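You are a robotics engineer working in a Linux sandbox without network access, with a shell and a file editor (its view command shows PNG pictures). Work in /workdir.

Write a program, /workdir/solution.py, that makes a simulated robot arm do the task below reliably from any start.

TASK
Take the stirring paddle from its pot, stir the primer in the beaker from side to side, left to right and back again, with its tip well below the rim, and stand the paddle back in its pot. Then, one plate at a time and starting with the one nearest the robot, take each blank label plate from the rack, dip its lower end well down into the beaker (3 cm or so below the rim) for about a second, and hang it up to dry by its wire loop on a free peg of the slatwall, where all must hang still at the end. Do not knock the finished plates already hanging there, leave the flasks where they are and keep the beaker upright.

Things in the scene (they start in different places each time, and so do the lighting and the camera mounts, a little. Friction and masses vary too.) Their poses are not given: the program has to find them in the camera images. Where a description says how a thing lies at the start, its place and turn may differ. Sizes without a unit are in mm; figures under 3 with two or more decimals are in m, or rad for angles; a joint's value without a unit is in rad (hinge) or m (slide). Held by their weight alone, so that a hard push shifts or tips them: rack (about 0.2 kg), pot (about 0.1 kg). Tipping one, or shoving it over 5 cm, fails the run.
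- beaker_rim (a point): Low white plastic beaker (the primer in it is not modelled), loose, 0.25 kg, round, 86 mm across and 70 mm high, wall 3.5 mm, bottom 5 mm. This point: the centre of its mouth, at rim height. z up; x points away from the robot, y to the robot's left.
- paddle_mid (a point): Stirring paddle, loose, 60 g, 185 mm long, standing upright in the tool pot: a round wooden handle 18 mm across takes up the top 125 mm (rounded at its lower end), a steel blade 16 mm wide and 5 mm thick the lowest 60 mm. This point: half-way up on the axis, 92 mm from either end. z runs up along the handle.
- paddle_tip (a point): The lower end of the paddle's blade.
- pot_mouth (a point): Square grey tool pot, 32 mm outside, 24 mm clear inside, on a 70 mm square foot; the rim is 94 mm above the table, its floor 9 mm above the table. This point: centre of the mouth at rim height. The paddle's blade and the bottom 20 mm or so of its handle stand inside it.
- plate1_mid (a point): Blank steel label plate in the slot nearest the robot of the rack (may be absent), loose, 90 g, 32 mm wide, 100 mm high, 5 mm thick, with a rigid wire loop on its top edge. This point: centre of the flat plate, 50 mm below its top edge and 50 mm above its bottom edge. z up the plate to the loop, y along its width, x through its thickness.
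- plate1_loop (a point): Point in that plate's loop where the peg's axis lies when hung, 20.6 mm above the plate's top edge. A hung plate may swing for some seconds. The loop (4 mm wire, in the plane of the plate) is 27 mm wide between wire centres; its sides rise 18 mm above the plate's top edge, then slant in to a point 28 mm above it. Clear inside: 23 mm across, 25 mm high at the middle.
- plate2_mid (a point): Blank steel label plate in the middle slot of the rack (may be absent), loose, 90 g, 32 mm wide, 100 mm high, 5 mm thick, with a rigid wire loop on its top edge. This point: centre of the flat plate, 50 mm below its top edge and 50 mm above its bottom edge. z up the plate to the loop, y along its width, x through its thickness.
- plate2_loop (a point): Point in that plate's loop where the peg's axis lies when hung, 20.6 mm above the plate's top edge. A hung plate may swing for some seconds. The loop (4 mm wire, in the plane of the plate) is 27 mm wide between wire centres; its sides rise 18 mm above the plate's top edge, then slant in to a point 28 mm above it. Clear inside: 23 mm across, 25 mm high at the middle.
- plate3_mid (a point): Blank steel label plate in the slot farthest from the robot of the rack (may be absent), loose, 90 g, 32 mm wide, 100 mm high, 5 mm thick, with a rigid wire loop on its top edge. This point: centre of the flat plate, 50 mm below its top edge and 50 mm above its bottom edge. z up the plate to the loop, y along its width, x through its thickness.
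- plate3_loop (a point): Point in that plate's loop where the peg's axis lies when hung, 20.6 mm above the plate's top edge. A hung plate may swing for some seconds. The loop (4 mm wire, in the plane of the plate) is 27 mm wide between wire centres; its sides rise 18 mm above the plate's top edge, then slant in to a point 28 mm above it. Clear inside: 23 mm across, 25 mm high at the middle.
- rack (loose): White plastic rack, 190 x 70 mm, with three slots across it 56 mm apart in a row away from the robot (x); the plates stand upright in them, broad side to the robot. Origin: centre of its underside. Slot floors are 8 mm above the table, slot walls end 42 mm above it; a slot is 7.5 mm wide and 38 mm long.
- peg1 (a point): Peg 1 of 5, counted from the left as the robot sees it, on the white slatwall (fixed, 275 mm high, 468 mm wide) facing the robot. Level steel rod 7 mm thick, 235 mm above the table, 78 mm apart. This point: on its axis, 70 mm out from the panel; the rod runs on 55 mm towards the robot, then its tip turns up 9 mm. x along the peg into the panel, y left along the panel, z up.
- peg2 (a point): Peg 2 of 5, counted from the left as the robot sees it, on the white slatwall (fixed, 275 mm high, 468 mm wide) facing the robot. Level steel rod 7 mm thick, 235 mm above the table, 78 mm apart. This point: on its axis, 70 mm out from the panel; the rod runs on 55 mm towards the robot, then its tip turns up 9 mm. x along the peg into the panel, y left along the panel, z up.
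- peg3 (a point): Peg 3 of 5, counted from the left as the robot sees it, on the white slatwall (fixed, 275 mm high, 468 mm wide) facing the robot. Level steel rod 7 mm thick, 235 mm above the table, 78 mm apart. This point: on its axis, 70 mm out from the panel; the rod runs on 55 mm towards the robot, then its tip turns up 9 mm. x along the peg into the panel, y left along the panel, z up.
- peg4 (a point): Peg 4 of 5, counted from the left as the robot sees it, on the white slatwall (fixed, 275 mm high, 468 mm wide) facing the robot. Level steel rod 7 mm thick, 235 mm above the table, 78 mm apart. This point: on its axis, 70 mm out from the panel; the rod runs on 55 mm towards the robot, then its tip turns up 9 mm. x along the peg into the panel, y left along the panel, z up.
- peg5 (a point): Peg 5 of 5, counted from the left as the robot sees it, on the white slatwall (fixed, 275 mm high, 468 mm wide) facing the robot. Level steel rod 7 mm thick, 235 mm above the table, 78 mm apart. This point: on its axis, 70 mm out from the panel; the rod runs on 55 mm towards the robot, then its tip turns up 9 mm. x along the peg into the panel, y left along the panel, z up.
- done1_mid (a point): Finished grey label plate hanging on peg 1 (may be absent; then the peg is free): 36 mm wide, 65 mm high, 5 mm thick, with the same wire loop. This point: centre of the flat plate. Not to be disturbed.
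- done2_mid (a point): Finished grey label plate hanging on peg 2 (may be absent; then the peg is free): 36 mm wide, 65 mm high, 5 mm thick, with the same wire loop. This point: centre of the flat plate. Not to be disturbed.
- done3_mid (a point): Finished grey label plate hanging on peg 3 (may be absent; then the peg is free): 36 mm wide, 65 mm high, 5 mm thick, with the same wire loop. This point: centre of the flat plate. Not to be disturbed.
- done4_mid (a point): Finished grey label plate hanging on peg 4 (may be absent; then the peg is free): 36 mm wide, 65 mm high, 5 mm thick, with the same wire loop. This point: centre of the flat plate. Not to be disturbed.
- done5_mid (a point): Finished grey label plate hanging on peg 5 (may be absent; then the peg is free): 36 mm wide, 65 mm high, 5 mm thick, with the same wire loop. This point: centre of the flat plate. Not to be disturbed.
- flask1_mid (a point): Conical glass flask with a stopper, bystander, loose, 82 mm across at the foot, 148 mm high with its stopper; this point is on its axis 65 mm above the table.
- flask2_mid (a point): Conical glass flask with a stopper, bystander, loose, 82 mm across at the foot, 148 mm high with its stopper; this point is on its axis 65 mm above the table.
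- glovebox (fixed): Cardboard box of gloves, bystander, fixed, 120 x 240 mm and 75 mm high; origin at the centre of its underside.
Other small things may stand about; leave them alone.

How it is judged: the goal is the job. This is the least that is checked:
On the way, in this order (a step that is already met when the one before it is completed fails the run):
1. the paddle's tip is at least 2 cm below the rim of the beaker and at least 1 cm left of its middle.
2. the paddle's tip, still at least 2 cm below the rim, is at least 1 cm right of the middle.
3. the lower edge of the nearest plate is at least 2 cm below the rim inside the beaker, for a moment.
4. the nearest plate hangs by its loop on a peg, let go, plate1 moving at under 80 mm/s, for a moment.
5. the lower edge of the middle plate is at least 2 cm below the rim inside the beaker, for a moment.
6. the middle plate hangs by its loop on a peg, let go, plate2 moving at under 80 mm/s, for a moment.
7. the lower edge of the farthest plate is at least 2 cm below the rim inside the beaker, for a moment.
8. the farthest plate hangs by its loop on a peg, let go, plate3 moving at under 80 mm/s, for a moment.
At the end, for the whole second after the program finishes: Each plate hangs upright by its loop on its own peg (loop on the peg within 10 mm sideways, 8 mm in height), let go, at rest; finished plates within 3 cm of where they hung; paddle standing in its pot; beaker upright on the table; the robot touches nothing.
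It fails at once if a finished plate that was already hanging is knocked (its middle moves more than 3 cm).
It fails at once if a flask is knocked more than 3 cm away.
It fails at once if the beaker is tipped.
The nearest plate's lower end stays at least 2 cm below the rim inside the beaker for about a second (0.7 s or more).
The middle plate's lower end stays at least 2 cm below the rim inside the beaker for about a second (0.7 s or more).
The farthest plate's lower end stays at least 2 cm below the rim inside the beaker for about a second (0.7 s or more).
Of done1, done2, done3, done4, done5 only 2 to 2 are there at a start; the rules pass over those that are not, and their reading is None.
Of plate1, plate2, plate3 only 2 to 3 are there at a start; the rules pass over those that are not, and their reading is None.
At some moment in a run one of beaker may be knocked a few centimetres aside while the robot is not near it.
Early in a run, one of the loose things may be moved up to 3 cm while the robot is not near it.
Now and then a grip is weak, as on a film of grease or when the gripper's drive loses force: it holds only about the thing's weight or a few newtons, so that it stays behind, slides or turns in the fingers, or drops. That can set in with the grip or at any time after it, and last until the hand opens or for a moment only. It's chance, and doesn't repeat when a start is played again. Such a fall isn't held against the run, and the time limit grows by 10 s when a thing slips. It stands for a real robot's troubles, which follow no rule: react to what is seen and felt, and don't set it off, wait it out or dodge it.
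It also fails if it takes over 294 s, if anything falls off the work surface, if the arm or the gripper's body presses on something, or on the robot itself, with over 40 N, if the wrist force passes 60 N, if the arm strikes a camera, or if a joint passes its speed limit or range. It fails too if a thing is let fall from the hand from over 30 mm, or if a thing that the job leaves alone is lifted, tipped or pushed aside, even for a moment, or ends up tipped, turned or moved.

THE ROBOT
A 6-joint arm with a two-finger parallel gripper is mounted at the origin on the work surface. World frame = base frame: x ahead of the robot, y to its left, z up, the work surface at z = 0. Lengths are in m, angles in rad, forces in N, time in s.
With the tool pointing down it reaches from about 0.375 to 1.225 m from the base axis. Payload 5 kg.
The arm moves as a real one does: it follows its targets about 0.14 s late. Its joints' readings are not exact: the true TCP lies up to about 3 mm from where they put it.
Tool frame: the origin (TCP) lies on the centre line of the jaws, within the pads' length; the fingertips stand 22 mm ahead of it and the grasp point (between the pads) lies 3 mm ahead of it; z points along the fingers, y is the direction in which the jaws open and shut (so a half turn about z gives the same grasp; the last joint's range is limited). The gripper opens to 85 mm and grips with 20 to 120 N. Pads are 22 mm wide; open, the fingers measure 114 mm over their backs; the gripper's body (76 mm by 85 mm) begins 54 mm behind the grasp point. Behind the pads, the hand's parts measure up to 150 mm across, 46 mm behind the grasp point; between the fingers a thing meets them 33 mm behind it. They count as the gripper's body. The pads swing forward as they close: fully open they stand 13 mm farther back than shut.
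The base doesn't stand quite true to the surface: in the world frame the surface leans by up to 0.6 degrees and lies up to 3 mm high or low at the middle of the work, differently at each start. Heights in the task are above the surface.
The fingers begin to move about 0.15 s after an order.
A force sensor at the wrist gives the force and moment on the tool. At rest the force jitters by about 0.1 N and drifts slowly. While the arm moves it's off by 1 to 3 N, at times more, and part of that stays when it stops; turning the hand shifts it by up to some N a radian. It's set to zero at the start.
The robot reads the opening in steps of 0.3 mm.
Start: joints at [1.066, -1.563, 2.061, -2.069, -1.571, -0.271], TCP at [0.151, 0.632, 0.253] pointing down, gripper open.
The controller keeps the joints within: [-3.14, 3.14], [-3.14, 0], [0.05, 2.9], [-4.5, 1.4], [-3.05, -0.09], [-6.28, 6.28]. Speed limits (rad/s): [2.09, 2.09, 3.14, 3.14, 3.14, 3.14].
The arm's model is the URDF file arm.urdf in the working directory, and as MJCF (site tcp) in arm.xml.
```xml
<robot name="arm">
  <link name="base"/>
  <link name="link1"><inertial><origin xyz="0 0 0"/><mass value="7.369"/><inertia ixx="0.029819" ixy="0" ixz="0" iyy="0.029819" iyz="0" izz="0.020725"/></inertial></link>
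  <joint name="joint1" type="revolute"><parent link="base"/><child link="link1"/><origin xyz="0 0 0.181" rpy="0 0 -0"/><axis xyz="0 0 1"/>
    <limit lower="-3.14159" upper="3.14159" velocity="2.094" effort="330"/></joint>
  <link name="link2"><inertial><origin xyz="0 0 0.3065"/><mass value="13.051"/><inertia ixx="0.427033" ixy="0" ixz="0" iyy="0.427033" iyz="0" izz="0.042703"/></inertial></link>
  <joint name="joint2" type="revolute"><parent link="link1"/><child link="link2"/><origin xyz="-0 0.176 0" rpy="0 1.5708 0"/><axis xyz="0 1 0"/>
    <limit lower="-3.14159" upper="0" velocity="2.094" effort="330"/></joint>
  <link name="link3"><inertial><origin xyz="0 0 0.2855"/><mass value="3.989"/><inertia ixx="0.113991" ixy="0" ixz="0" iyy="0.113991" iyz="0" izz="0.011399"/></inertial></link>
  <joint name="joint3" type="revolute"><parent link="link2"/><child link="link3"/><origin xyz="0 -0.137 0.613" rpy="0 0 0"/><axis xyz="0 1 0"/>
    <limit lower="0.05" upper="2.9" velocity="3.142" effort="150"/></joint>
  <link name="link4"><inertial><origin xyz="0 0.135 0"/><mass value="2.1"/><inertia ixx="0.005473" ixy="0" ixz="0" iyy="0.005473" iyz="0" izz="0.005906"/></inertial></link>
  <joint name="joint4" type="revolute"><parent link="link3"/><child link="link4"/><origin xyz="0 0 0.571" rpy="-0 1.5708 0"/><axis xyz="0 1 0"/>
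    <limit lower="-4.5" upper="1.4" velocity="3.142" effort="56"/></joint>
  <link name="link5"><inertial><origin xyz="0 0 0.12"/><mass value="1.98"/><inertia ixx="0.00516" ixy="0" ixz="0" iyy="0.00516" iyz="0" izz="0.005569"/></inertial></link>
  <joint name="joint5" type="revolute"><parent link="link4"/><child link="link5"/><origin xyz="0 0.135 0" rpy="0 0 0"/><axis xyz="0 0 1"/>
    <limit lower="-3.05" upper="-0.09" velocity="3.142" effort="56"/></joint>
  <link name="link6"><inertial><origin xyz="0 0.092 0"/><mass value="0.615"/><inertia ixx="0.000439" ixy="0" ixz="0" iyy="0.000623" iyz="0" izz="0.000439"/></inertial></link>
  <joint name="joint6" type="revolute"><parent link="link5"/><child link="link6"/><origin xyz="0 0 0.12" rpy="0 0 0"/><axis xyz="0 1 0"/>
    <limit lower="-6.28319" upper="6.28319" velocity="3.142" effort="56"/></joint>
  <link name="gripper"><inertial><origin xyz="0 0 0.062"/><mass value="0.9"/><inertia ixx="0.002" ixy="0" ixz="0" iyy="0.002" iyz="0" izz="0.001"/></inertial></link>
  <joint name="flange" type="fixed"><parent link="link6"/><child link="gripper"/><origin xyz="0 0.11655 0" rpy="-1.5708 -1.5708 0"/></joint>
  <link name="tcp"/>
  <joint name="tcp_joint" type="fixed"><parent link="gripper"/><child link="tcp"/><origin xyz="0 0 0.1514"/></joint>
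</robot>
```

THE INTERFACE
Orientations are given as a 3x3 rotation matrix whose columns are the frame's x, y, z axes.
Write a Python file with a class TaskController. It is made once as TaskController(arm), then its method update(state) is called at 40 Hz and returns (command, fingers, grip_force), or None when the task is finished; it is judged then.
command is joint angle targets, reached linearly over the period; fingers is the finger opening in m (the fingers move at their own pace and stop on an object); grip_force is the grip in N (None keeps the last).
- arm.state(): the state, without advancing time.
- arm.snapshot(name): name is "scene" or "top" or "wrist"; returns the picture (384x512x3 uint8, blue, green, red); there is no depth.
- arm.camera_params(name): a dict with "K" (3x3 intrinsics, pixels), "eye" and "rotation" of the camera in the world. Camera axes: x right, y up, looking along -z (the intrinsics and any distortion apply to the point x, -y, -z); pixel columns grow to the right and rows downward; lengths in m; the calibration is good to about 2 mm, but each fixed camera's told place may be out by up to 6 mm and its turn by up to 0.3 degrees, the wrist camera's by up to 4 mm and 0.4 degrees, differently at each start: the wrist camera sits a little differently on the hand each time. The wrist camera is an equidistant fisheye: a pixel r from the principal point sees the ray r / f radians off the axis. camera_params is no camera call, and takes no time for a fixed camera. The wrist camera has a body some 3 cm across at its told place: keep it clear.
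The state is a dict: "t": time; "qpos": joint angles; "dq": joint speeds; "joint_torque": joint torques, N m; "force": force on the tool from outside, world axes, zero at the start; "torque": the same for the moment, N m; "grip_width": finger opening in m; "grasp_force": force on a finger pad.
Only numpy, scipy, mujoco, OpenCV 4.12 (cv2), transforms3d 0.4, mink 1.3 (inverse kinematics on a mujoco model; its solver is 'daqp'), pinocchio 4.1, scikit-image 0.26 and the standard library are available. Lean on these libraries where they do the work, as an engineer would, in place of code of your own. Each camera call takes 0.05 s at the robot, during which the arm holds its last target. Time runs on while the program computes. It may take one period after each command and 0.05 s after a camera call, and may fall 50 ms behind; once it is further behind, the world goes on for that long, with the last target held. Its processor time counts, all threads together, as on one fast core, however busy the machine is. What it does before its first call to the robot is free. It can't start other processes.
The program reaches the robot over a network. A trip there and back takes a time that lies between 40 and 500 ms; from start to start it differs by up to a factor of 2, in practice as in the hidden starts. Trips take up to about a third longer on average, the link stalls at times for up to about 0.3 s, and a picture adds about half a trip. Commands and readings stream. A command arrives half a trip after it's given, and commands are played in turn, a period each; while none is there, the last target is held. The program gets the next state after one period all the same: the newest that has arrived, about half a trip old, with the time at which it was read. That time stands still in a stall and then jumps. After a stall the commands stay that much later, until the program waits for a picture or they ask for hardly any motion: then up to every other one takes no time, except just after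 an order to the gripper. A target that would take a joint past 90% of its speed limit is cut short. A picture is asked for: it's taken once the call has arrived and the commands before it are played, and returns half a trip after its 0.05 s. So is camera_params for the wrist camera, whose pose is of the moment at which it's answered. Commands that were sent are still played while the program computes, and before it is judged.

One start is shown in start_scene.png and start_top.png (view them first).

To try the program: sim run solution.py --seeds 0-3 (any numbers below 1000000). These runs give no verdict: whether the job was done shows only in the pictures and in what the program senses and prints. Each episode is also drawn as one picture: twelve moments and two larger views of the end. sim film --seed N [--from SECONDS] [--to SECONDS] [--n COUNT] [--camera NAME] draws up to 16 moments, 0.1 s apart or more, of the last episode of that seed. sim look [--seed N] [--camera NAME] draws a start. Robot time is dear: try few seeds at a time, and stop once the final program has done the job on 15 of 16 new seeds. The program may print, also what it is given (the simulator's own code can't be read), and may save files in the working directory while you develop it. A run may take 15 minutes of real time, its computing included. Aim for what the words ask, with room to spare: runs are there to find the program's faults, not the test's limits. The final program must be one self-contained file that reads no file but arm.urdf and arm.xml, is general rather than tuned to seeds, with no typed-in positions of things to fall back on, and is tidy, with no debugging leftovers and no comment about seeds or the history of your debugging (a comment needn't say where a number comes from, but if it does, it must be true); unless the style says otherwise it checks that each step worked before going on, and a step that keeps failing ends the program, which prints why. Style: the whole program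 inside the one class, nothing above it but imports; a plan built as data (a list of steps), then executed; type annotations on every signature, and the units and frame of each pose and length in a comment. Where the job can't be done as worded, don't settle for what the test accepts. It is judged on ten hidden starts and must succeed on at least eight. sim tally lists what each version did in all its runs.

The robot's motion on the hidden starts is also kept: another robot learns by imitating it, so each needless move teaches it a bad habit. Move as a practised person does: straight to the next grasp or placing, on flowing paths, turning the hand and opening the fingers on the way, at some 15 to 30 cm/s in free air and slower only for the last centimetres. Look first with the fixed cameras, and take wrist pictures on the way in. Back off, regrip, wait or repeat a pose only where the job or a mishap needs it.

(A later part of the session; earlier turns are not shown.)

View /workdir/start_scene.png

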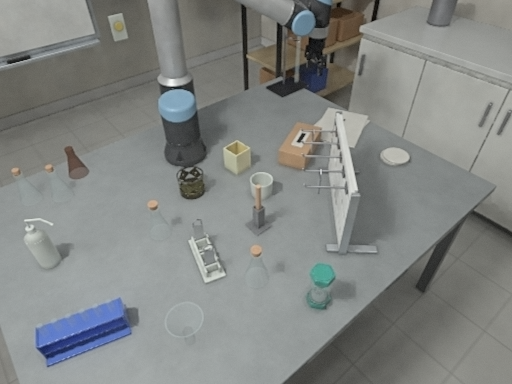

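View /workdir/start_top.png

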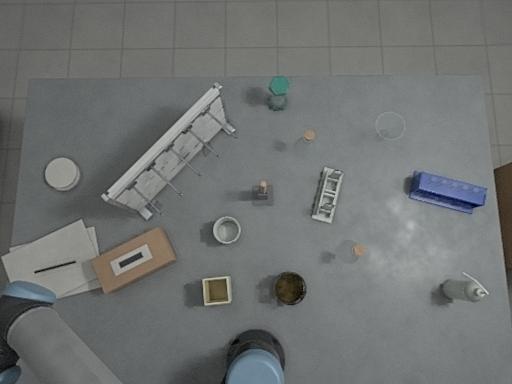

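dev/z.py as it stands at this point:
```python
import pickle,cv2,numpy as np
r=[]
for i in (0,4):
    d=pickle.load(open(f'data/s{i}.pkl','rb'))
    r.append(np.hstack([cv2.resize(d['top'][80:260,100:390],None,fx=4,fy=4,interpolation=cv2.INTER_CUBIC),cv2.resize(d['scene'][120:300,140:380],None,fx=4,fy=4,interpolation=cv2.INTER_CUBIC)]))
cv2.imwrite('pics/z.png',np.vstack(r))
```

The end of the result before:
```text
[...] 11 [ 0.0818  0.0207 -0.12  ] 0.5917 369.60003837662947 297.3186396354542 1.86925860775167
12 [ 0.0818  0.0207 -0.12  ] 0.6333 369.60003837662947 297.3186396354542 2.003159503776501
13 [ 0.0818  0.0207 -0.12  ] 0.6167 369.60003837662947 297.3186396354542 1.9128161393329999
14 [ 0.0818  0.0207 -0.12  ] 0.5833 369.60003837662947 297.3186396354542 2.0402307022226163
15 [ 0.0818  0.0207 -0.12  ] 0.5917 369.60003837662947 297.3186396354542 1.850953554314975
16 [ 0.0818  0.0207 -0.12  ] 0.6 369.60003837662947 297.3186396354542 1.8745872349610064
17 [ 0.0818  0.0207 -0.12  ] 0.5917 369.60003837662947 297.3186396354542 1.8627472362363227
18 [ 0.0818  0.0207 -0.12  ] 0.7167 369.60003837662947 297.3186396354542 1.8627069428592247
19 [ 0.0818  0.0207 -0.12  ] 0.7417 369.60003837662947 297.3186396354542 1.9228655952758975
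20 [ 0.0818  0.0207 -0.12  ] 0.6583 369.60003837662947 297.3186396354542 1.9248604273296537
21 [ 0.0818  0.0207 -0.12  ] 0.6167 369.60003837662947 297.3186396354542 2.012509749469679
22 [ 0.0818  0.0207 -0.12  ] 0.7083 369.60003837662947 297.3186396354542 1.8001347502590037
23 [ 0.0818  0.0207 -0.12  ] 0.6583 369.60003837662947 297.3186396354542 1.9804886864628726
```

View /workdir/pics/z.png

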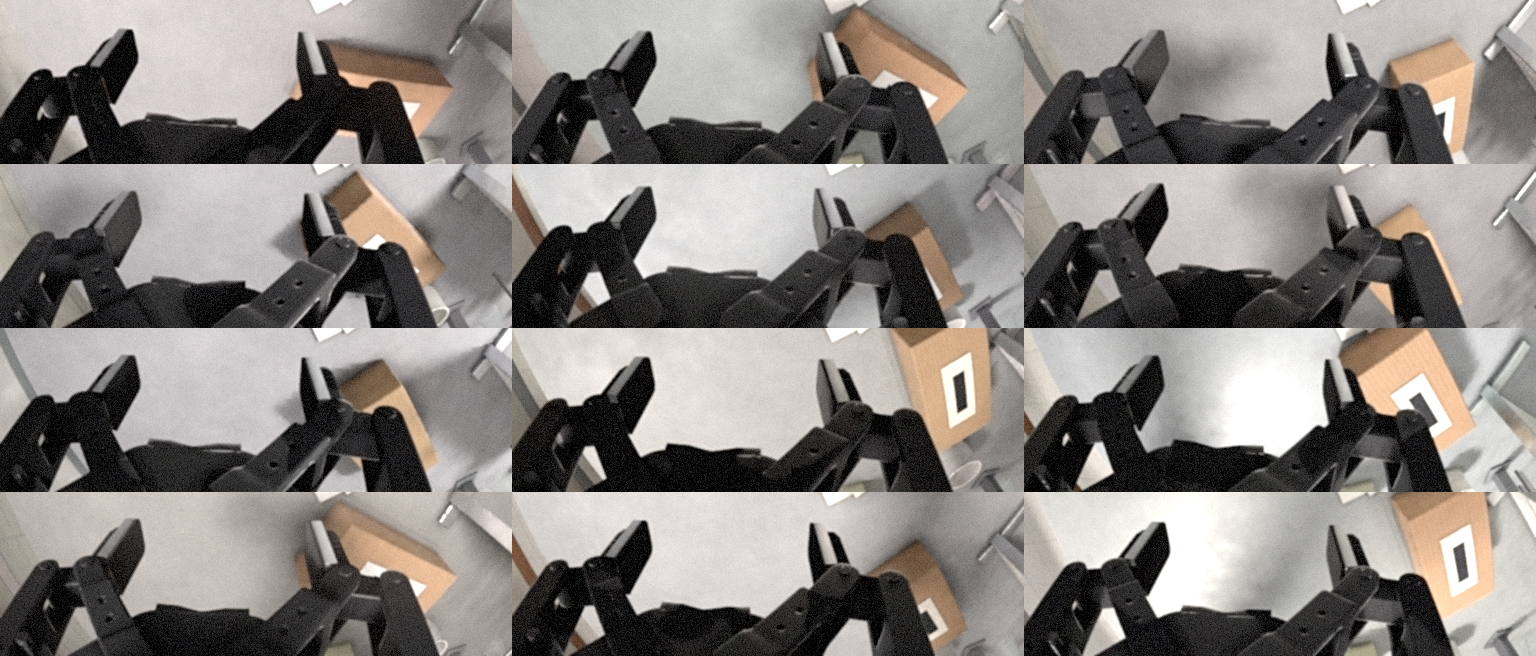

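```bash
cd /workdir; cat > dev/coarse.py <<'E'
import pickle,cv2,numpy as np,time,sys
from scipy.spatial.transform import Rotation as Rot
cv2.setNumThreads(1)
RES=.003
XS=np.arange(.25,1.12,RES);YS=np.arange(-.7,.75,RES)
def view(d,n):
    c=d[n+'_p'];return dict(bgr=d[n],K=c['K'],eye=c['eye'],R=c['rotation'],fish=n=='wrist',g=np.log(cv2.cvtColor(d[n],6).astype(np.float32)+20))
def proj(v,P):
    c=(P-v['eye'])@v['R']*[1,-1,-1]
    if v['fish']:
        r=np.hypot(c[...,0],c[...,1])+1e-9;s=np.arctan2(r,c[...,2])/r
    else: s=1/c[...,2]
    return c[...,:2]*s[...,None]*v['K'][0,0]+v['K'][:2,2]
def plane(v,im,z):
    K=v['K']@np.diag([1,-1,-1])@v['R'].T
    H=K@np.array([[0,RES,XS[0]-v['eye'][0]],[RES,0,YS[0]-v['eye'][1]],[0,0,z-v['eye'][2]]])
    return cv2.warpPerspective(im,H,(len(YS),len(XS)),flags=cv2.INTER_LINEAR|cv2.WARP_INVERSE_MAP,borderMode=cv2.BORDER_REPLICATE)
def orient(im,eps=.03):
    gx=cv2.Sobel(im,-1,0,1)/8;gy=cv2.Sobel(im,-1,1,0)/8
    n=gx*gx+gy*gy+eps**2
    return cv2.GaussianBlur(np.dstack([(gx*gx-gy*gy)/n,2*gx*gy/n]),(0,0),1.0)
def shiftsum(im,offs):
    P=110;pad=np.pad(im,P);out=np.zeros_like(im);h,w=im.shape
    for i,j in np.rint(offs/RES).astype(int)+P: out+=pad[i:i+h,j:j+w]
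    return out/len(offs)
def seg(a,b,step=.012):
    a=np.array(a,float);b=np.array(b,float);n=max(1,round(np.linalg.norm(b-a)/step));return a+(b-a)*((np.arange(n)+.5)/n)[:,None]
def best(s):
    i,j=np.unravel_index(s.argmax(),s.shape);t=s.copy();t[max(0,i-12):i+12,max(0,j-12):j+12]=-9
    return s[i,j],XS[i],YS[j],t.max()
def R2(a): return np.array([[np.cos(a),-np.sin(a)],[np.sin(a),np.cos(a)]])
def search(vs,layers,yaws):
    F=[sum(orient(plane(v,v['g'],z)) for v in vs) for z,_,_ in layers]
    out=[]
    for a in yaws:
        s=sum(shiftsum(f[...,0]*np.float32(np.cos(2*(a+n)))+f[...,1]*np.float32(np.sin(2*(a+n))),p@R2(a).T) for f,(z,p,n) in zip(F,layers))
        out.append(best(s)+(a,))
    return max(out)
def wall(vs):
    pegs=np.vstack([seg([-.055,y],[.06,y],.02) for y in np.arange(-2,3)*.078])
    top=seg([.08,-.23],[.08,.23],.03)
    return search(vs,[(.235,pegs,np.pi/2),(.275,top,0)],np.arange(-.3,1.4,.04))
def rack(vs):
    L=np.vstack([seg([-.095,y],[.095,y],.02) for y in(-.035,.035)]);S=np.vstack([seg([x,-.035],[x,.035],.018) for x in(-.095,.095)])
    W=np.vstack([seg([-.065,y],[.065,y],.02) for y in(-.022,.022)])
    return search(vs,[(.006,L,np.pi/2),(.006,S,0),(.042,W,np.pi/2)],np.arange(-.9,.9,.07))
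def beaker(vs):
    a=np.linspace(0,2*np.pi,24,endpoint=False);u=np.c_[np.cos(a),np.sin(a)]
    r=[]
    for v in vs:
        g=plane(v,v['g'],.07);f=orient(g)
        r.append(sum(shiftsum(f@np.float32([np.cos(2*t),np.sin(2*t)]),.0415*np.array([d,-d])) for t,d in zip(a[:12],u))/12+np.clip(shiftsum(g,u*.041)-shiftsum(g,u*.052),-1,.15)*2)
    return best(np.minimum(*r))
def paddle(vs):
    a=np.linspace(0,2*np.pi,8,endpoint=False);u=np.c_[np.cos(a),np.sin(a)]
    W=[]
    for v in vs:
        b=cv2.GaussianBlur(v['bgr'].astype(np.float32),(0,0),.7);w=np.log((b[...,2]+10)/(b[...,0]+10));w=np.clip((w-np.median(w))/.35,0,1)
        W.append(w-cv2.morphologyEx(w,cv2.MORPH_OPEN,np.ones((11,11))))
    s=sum(np.minimum(*[plane(v,w,z) for v,w in zip(vs,W)]) for z in np.linspace(.105,.19,6))/6
    return best(cv2.GaussianBlur(s,(0,0),1))
if __name__=='__main__':
  ims=[];res={}
  for i in range(24):
    d=pickle.load(open(f'data/s{i}.pkl','rb'));vs=[view(d,'top'),view(d,'scene')]
    t=time.time();r=[f(vs) for f in(wall,rack,beaker,paddle)];print(i,*[np.round(x,3) for x in r],round(time.time()-t,2))
    im=d['top'].copy()
    for x,z in zip(r,(.235,.02,.07,.19)):
        p=proj(vs[0],np.array([x[1],x[2],z]));cv2.circle(im,tuple(p.astype(int)),2,(0,0,255),-1)
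        if len(x)>4: cv2.line(im,tuple(p.astype(int)),tuple(proj(vs[0],np.array([x[1]+.07*np.cos(x[4]),x[2]+.07*np.sin(x[4]),z])).astype(int)),(0,255,0))
    ims.append(im[70:270,80:410])
  cv2.imwrite('pics/z.png',np.vstack([np.hstack(ims[j:j+6]) for j in range(0,24,6)]))
E
python dev/coarse.py
```

View /workdir/pics/z.png

```text
0 [2.203 0.604 0.194 1.885 0.86 ] [ 2.092  0.541 -0.346  1.251  0.29 ] [0.534 0.427 0.092 0.514] [ 0.482  0.613 -0.01   0.42 ] 0.48
1 [1.632 0.622 0.203 1.518 0.62 ] [ 2.904  0.58  -0.229  1.808  0.08 ] [ 0.666  0.469 -0.025  0.459] [0.572 0.367 0.377 0.512] 0.39
2 [2.642 0.595 0.158 2.264 0.66 ] [ 3.298  0.538 -0.298  2.032 -0.27 ] [0.968 0.448 0.044 0.429] [ 0.701  0.622 -0.178  0.442] 0.41
3 [2.759 0.589 0.218 2.353 0.78 ] [ 3.005  0.517 -0.181  1.783 -0.27 ] [0.947 0.424 0.134 0.52 ] [0.509 0.541 0.008 0.426] 0.45
4 [2.011 0.607 0.191 1.789 0.66 ] [ 2.95   0.538 -0.259  1.854 -0.2  ] [0.886 0.436 0.086 0.435] [ 0.588  0.595 -0.013  0.38 ] 0.28
5 [2.619 0.625 0.125 2.233 0.7  ] [ 2.973  0.466 -0.343  1.325  0.08 ] [ 0.966  0.409 -0.07   0.488] [ 0.518  0.616 -0.148  0.433] 0.35
6 [2.657 0.619 0.167 2.198 0.7  ] [ 2.666  0.517 -0.217  1.295  0.01 ] [0.854 0.424 0.017 0.455] [ 0.642  0.592 -0.055  0.4  ] 0.36
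7 [1.966 0.634 0.212 1.812 0.74 ] [ 2.85   0.529 -0.181  1.227 -0.06 ] [0.628 0.466 0.158 0.414] [ 0.504  0.625 -0.049  0.398] 0.37
8 [1.783 0.622 0.119 1.634 0.82 ] [ 2.621  0.547 -0.238  1.662  0.08 ] [0.868 0.454 0.059 0.465] [ 0.513  0.625 -0.013  0.375] 0.36
9 [2.638 0.571 0.242 2.197 0.82 ] [ 3.188  0.523 -0.343  1.945 -0.27 ] [0.861 0.421 0.125 0.438] [0.543 0.373 0.368 0.488] 0.35
10 [1.798 0.625 0.11  1.553 0.66 ] [ 2.84   0.484 -0.334  1.437  0.15 ] [0.649 0.454 0.044 0.42 ] [ 0.473  0.598 -0.07   0.387] 0.35
11 [1.929 0.592 0.263 1.747 0.66 ] [ 2.486  0.52  -0.244  1.483 -0.2  ] [0.891 0.424 0.035 0.494] [ 0.52   0.616 -0.031  0.442] 0.37
12 [2.611 0.631 0.233 2.101 0.7  ] [ 2.867  0.529 -0.169  1.566 -0.2  ] [0.908 0.418 0.149 0.476] [ 0.469  0.502 -0.031  0.418] 0.36
13 [1.864 0.607 0.134 1.754 0.7  ] [ 2.459  0.553 -0.292  1.021  0.15 ] [0.884 0.469 0.017 0.429] [ 0.59   0.595 -0.136  0.481] 0.36
14 [2.911 0.637 0.086 2.457 0.86 ] [ 2.315  0.553 -0.385  1.124  0.22 ] [ 0.858  0.424 -0.034  0.433] [ 0.424  0.592 -0.172  0.387] 0.36
15 [2.46  0.577 0.197 2.236 0.66 ] [ 2.231  0.547 -0.373  1.148 -0.13 ] [0.924 0.445 0.101 0.42 ] [ 0.433  0.529 -0.136  0.39 ] 0.38
16 [1.536 0.625 0.101 1.347 0.7  ] [ 2.316  0.529 -0.373  1.061  0.01 ] [ 0.817  0.487 -0.028  0.439] [ 0.427  0.538 -0.19   0.353] 0.37
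17 [2.302 0.607 0.233 1.987 0.74 ] [ 1.933  0.55  -0.271  1.205  0.15 ] [ 0.612  0.421 -0.022  0.469] [ 0.445  0.535 -0.067  0.403] 0.36
18 [1.951 0.607 0.26  1.674 0.66 ] [ 2.949  0.538 -0.193  1.264  0.01 ] [0.812 0.469 0.005 0.503] [ 0.505  0.595 -0.028  0.427] 0.29
19 [1.763 0.586 0.236 1.694 0.66 ] [ 2.556  0.496 -0.283  1.192  0.08 ] [0.903 0.448 0.014 0.43 ] [ 0.538  0.487 -0.157  0.373] 0.26
20 [2.119 0.616 0.263 1.911 0.78 ] [ 2.815  0.559 -0.34   1.539 -0.2  ] [0.77  0.505 0.053 0.477] [ 0.583  0.571 -0.061  0.44 ] 0.27
21 [2.323 0.616 0.179 2.002 0.66 ] [ 2.065  0.583 -0.289  1.249  0.15 ] [0.729 0.442 0.023 0.436] [ 0.391  0.61  -0.04   0.376] 0.31
22 [2.841 0.568 0.233 2.379 0.78 ] [ 2.709  0.544 -0.301  1.278  0.01 ] [0.821 0.418 0.08  0.503] [ 0.454  0.553 -0.013  0.41 ] 0.35
23 [2.437 0.631 0.113 2.105 0.66 ] [ 2.332  0.592 -0.313  1.1    0.29 ] [ 0.798  0.478 -0.034  0.441] [ 0.492  0.661 -0.097  0.38 ] 0.37
```

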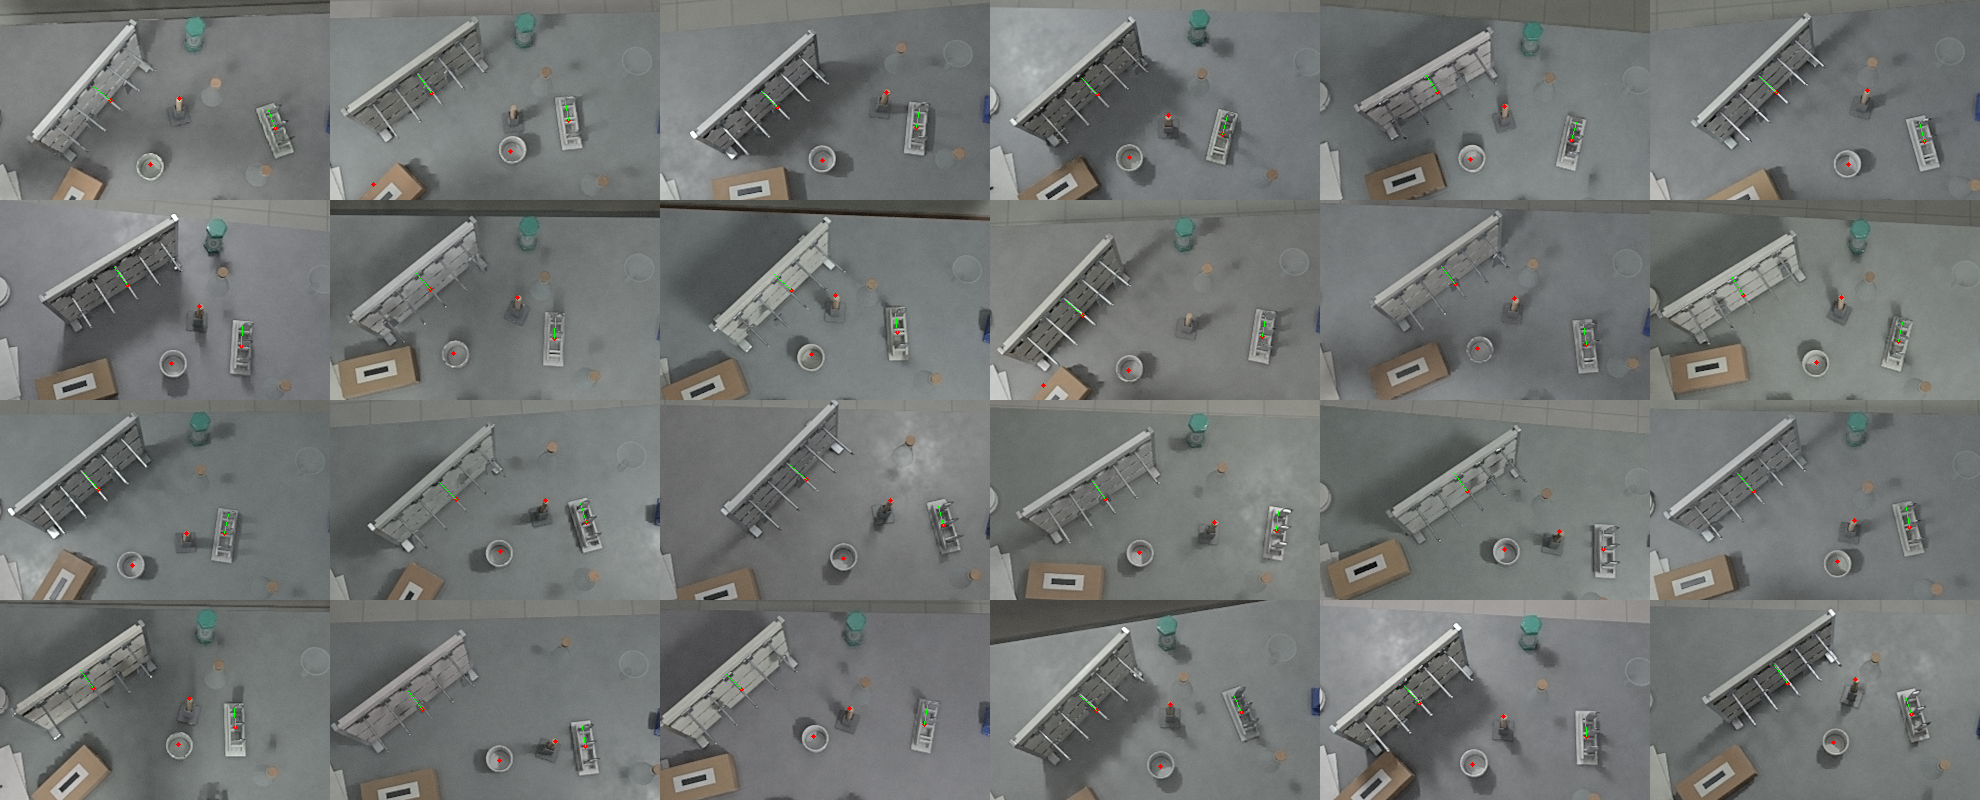

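```bash
cd /workdir; python - <<'E'
s=open('dev/coarse.py').read()
s=s.replace("W.append(w-cv2.morphologyEx(w,cv2.MORPH_OPEN,np.ones((11,11))))","big=cv2.morphologyEx(cv2.morphologyEx(w,cv2.MORPH_CLOSE,np.ones((5,5))),cv2.MORPH_OPEN,np.ones((1,1)));n,l,st,_=cv2.connectedComponentsWithStats((w>.4).astype(np.uint8));W.append(w*(1-cv2.dilate(((st[:,4]>500)&(np.arange(n)>0))[l].astype(np.uint8),np.ones((5,5)))))")
open('dev/coarse.py','w').write(s)
E
python dev/coarse.py | sed 's/.*\] \[/[/'
(sed '/^if __name__/,$d' dev/coarse.py; cat <<'E'
import mujoco,mink
class TaskController:
    def __init__(s,arm):
        s.arm=arm;s.m=mujoco.MjModel.from_xml_path('arm.xml');s.cfg=mink.Configuration(s.m);s.task=mink.FrameTask('tcp','site',1.,1.)
        s.st=arm.state();s.q=s.st['qpos'].copy();s.cfg.update(s.q);s.w=.085;s.g=s.run();s.log={}
        T=s.cfg.get_transform_frame_to_world('tcp','site').as_matrix();s.p=T[:3,3];s.R=T[:3,:3]
    def update(s,st):
        s.st=st
        try: next(s.g)
        except StopIteration: return None
        return s.q,s.w,None
    def go(s,p,yaw,tilt=0):
        R=(Rot.from_euler('z',yaw)*Rot.from_euler('y',-tilt)*Rot.from_euler('x',np.pi)).as_matrix();rv=Rot.from_matrix(R@s.R.T).as_rotvec()
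        n=int(40*max(np.linalg.norm(p-s.p)/.22,np.linalg.norm(rv)/1.,.5))
        for u in np.linspace(0,1,n):
            u=u*u*(3-2*u);s.task.set_target(mink.SE3.from_rotation_and_translation(mink.SO3.from_matrix(Rot.from_rotvec(rv*u).as_matrix()@s.R),s.p+(p-s.p)*u))
            for _ in range(2): s.cfg.integrate_inplace(mink.solve_ik(s.cfg,[s.task],1.,'daqp',1e-6),1.)
            s.q=s.cfg.q.copy();yield
        s.p=p;s.R=R
    def pic(s,n):
        for _ in range(14): yield
        s.log[n]=dict(wrist=s.arm.snapshot('wrist'),wrist_p=s.arm.camera_params('wrist'),state=s.st)
    def run(s):
        d=s.log
        for n in('top','scene','wrist'): d[n]=s.arm.snapshot(n);d[n+'_p']=s.arm.camera_params(n)
        vs=[view(d,'top'),view(d,'scene')];W,Rk,B,P=[f(vs) for f in(wall,rack,beaker,paddle)];d['c']=W,Rk,B,P;print(np.round(W,3))
        def at(o,x,y,z): return np.r_[np.array(o[1:3])+R2(o[4] if len(o)>4 else 0)@[x,y],z]
        s.w=.05
        yield from s.go(at(W,-.22,.08,.34),W[4],.6);yield from s.pic('w_tilt')
        yield from s.go(at(W,-.10,0,.36),W[4]);yield from s.pic('w_high')
        yield from s.go(at(W,-.085,0,.225),W[4]);yield from s.pic('w_pre')
        yield from s.go(at(W,-.11,0,.3),W[4])
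        yield from s.go(at(P,-.03,0,.27),0);yield from s.pic('pad')
        yield from s.go(at(B,0,0,.27),0);yield from s.pic('beak')
        yield from s.go(at(Rk,-.1,0,.25),Rk[4]);yield from s.pic('r_out0')
        yield from s.go(at(Rk,-.056,0,.18),Rk[4]);yield from s.pic('r_out')
        yield from s.go(at(Rk,-.056,0,.22),Rk[4]+1.57)
        yield from s.go(at(Rk,-.056,0,.18),Rk[4]+3.14);yield from s.pic('r_in')
        pickle.dump(d,open('/workdir/data/ex_%d.pkl'%(time.time()*1000),'wb'))
E
) > dev/explore.py; sim run dev/explore.py --seeds 0-2
cat > dev/z.py <<'E'
import pickle,cv2,numpy as np,glob
for k,f in enumerate(sorted(glob.glob('data/ex_*'))):
    d=pickle.load(open(f,'rb'));ims=[d[n]['wrist'] for n in 'w_tilt w_high w_pre pad beak r_out0 r_out r_in'.split()]
    cv2.imwrite(f'pics/e{k}.png',np.vstack([np.hstack(ims[:4]),np.hstack(ims[4:])]))
E
python dev/z.py; ls pics
```

View /workdir/pics/e0.png

View /workdir/pics/e1.png

```text
[ 0.523  0.613 -0.01   0.494] 0.48
[ 0.541  0.58  -0.037  0.411] 0.29
[ 0.731  0.622 -0.178  0.532] 0.29
[0.59  0.538 0.008 0.461] 0.27
[ 0.645  0.595 -0.013  0.424] 0.27
[ 0.529  0.616 -0.148  0.512] 0.27
[ 0.672  0.592 -0.055  0.467] 0.29
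[ 0.526  0.625 -0.049  0.427] 0.27
[ 0.571  0.625 -0.013  0.408] 0.42
[ 0.518  0.568 -0.079  0.475] 0.35
[ 0.529  0.598 -0.07   0.448] 0.36
[ 0.58   0.616 -0.031  0.483] 0.34
[ 0.485  0.502 -0.031  0.45 ] 0.36
[ 0.603  0.595 -0.136  0.572] 0.37
[ 0.51   0.811 -0.244  0.43 ] 0.34
[ 0.459  0.73  -0.163  0.437] 0.35
[ 0.441  0.538 -0.19   0.401] 0.34
[ 0.484  0.535 -0.067  0.458] 0.37
[ 0.549  0.595 -0.028  0.497] 0.35
[ 0.557  0.487 -0.157  0.443] 0.27
[ 0.606  0.571 -0.061  0.492] 0.29
[ 0.442  0.703 -0.103  0.433] 0.3
[ 0.515  0.553 -0.013  0.468] 0.27
[ 0.55   0.661 -0.097  0.491] 0.32
seed 0: ran (16.22 s, 0.24 s of it while the program computed)
  peaks (forces smoothed over 0.04 s; joint_speed as a share of its limit): {'wrist_N': 3.08, 'joint_speed': 0.67}
  printed:
    [1.632 0.622 0.203 1.518 0.62 ]
seed 1: ran (17.88 s, 0.23 s of it while the program computed)
  peaks (forces smoothed over 0.04 s; joint_speed as a share of its limit): {'wrist_N': 3.08, 'joint_speed': 0.7}
  printed:
    [2.203 0.604 0.194 1.885 0.86 ]
seed 2: ran (18.08 s, 0.26 s of it while the program computed)
  peaks (forces smoothed over 0.04 s; joint_speed as a share of its limit): {'wrist_N': 3.1, 'joint_speed': 0.73}
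  printed:
    [2.642 0.595 0.158 2.264 0.66 ]
seed 0 drawn, picture: /workdir/pics/film_27_0.png
seed 1 drawn, picture: /workdir/pics/film_27_1.png
seed 2 drawn, picture: /workdir/pics/film_27_2.png
3 run
e0.png
e1.png
e2.png
film_27_0.png
film_27_1.png
film_27_2.png
look_1.png
look_2.png
look_3.png
m_scene0.png
m_scene1.png
m_top0.png
m_top1.png
z.png
```

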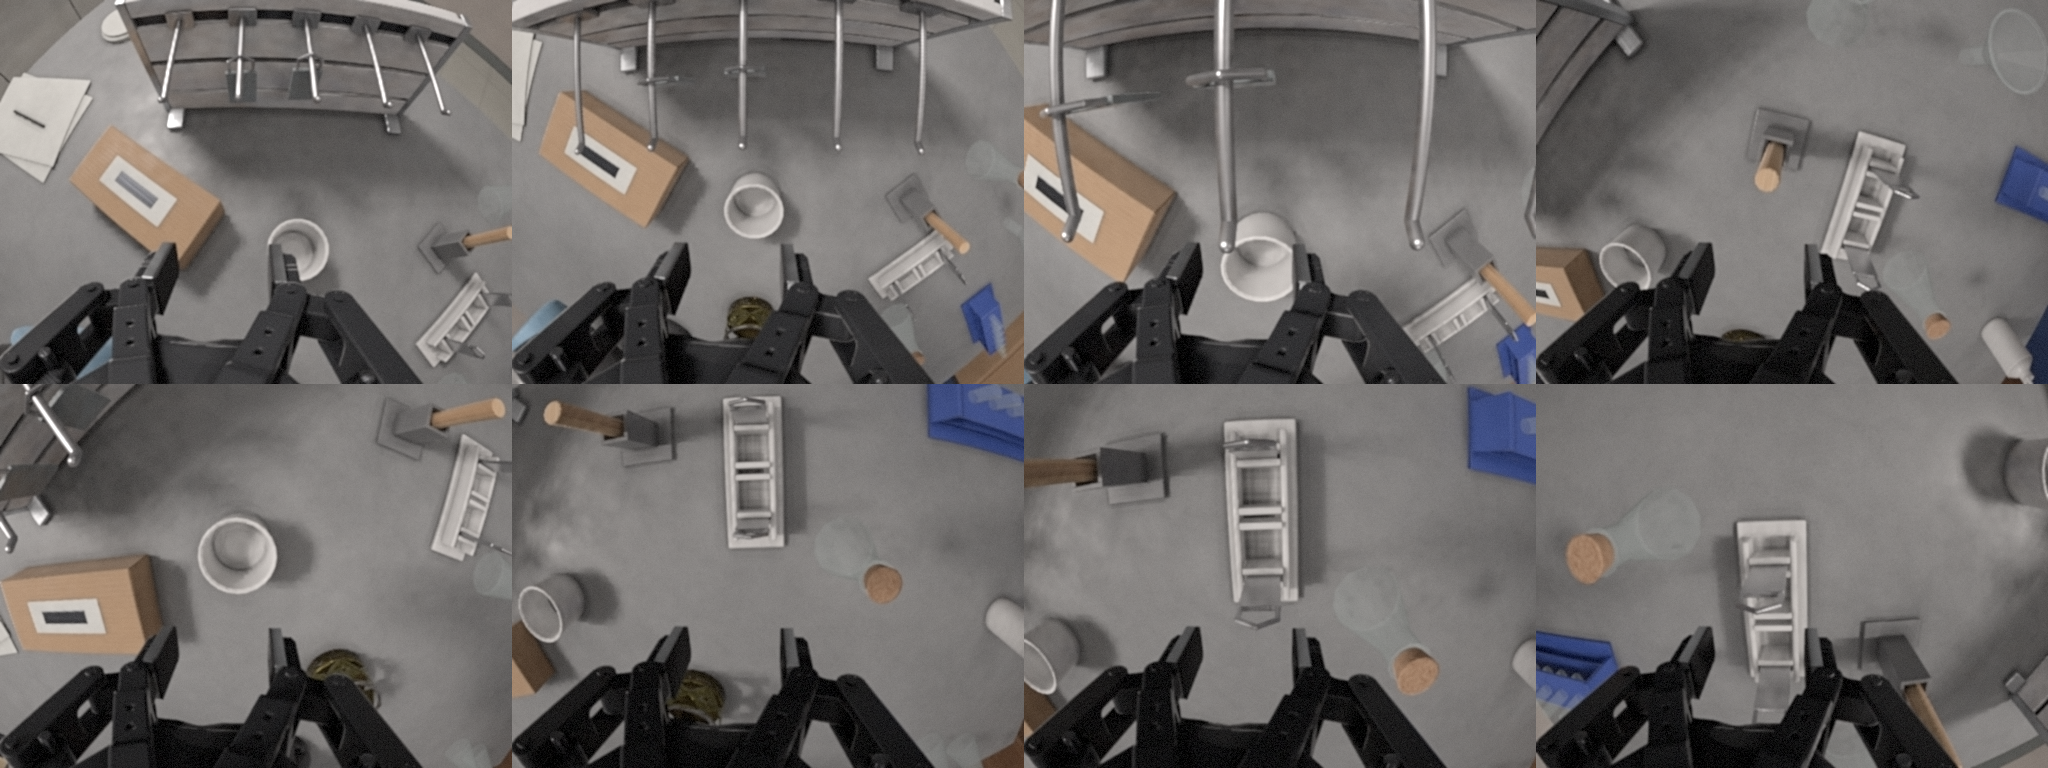

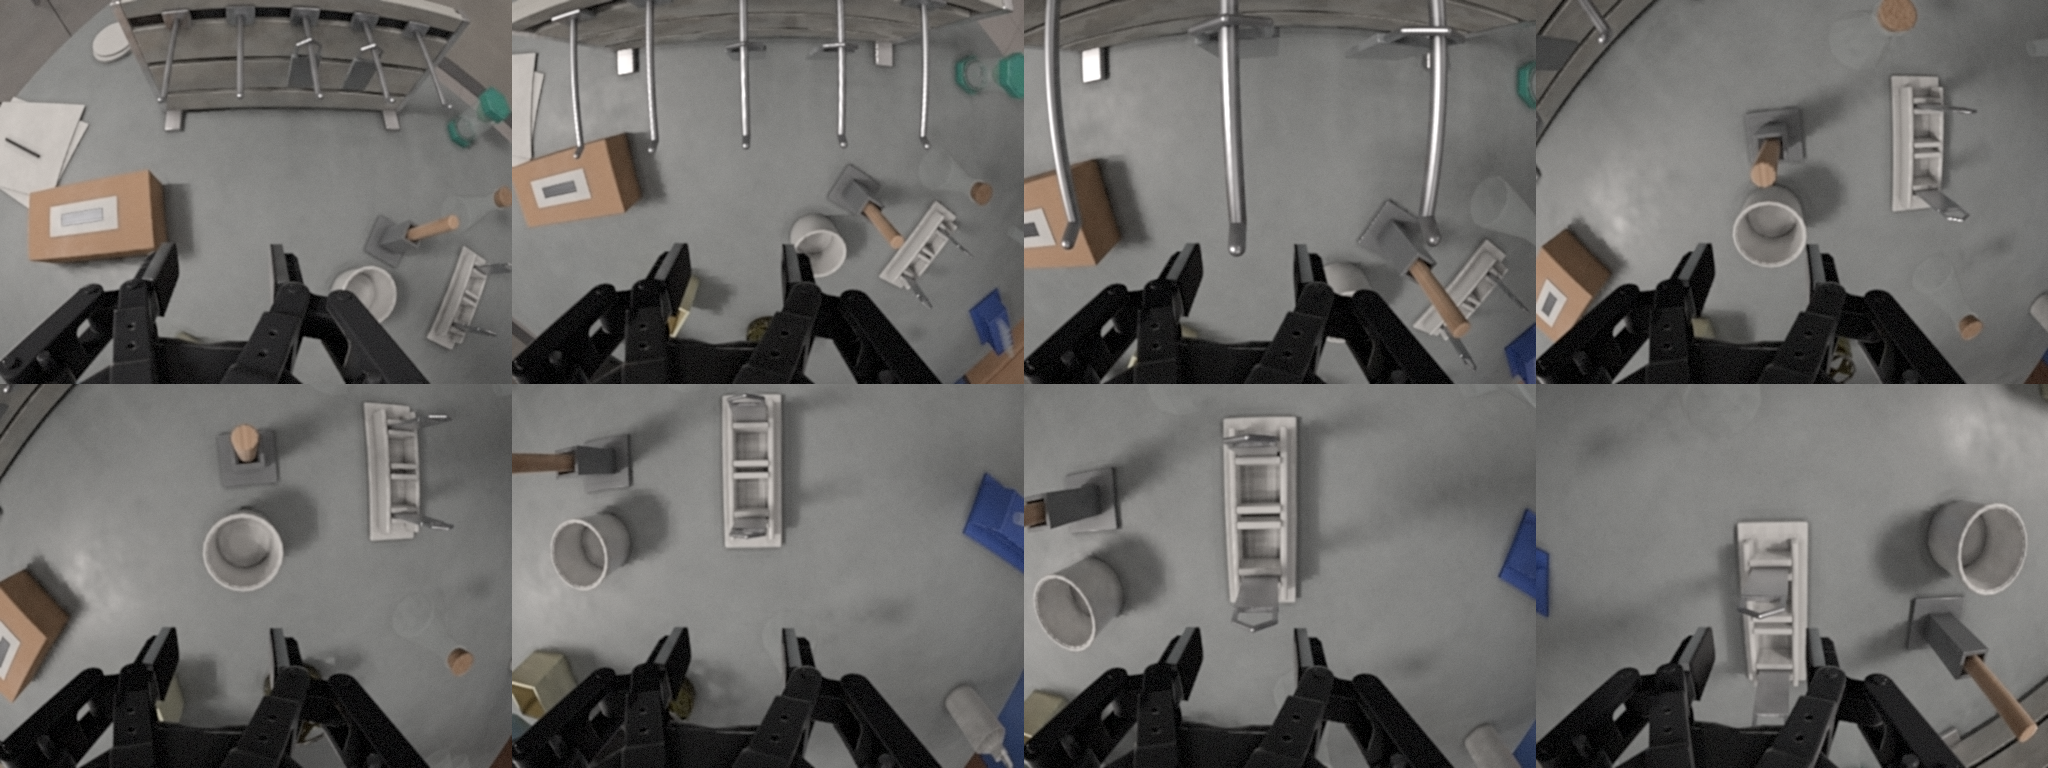

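```bash
cd /workdir; cat > dev/z.py <<'E'
import pickle,cv2,numpy as np,glob
rows=[]
for k,f in enumerate(sorted(glob.glob('data/ex_*'))):
    d=pickle.load(open(f,'rb'));r=[]
    for n,x,y,w in (('r_out',115,25,250),('r_out',175,165,125),('pad',180,85,125),('w_tilt',190,0,160)):
        r.append(cv2.resize(cv2.convertScaleAbs(d[n]['wrist'][y:y+w,x:x+w],alpha=1.3),(500,500),interpolation=cv2.INTER_CUBIC))
    rows.append(np.hstack(r))
cv2.imwrite('pics/z.png',np.vstack(rows))
E
python dev/z.py
```

View /workdir/pics/z.png

View /workdir/pics/film_27_1.png

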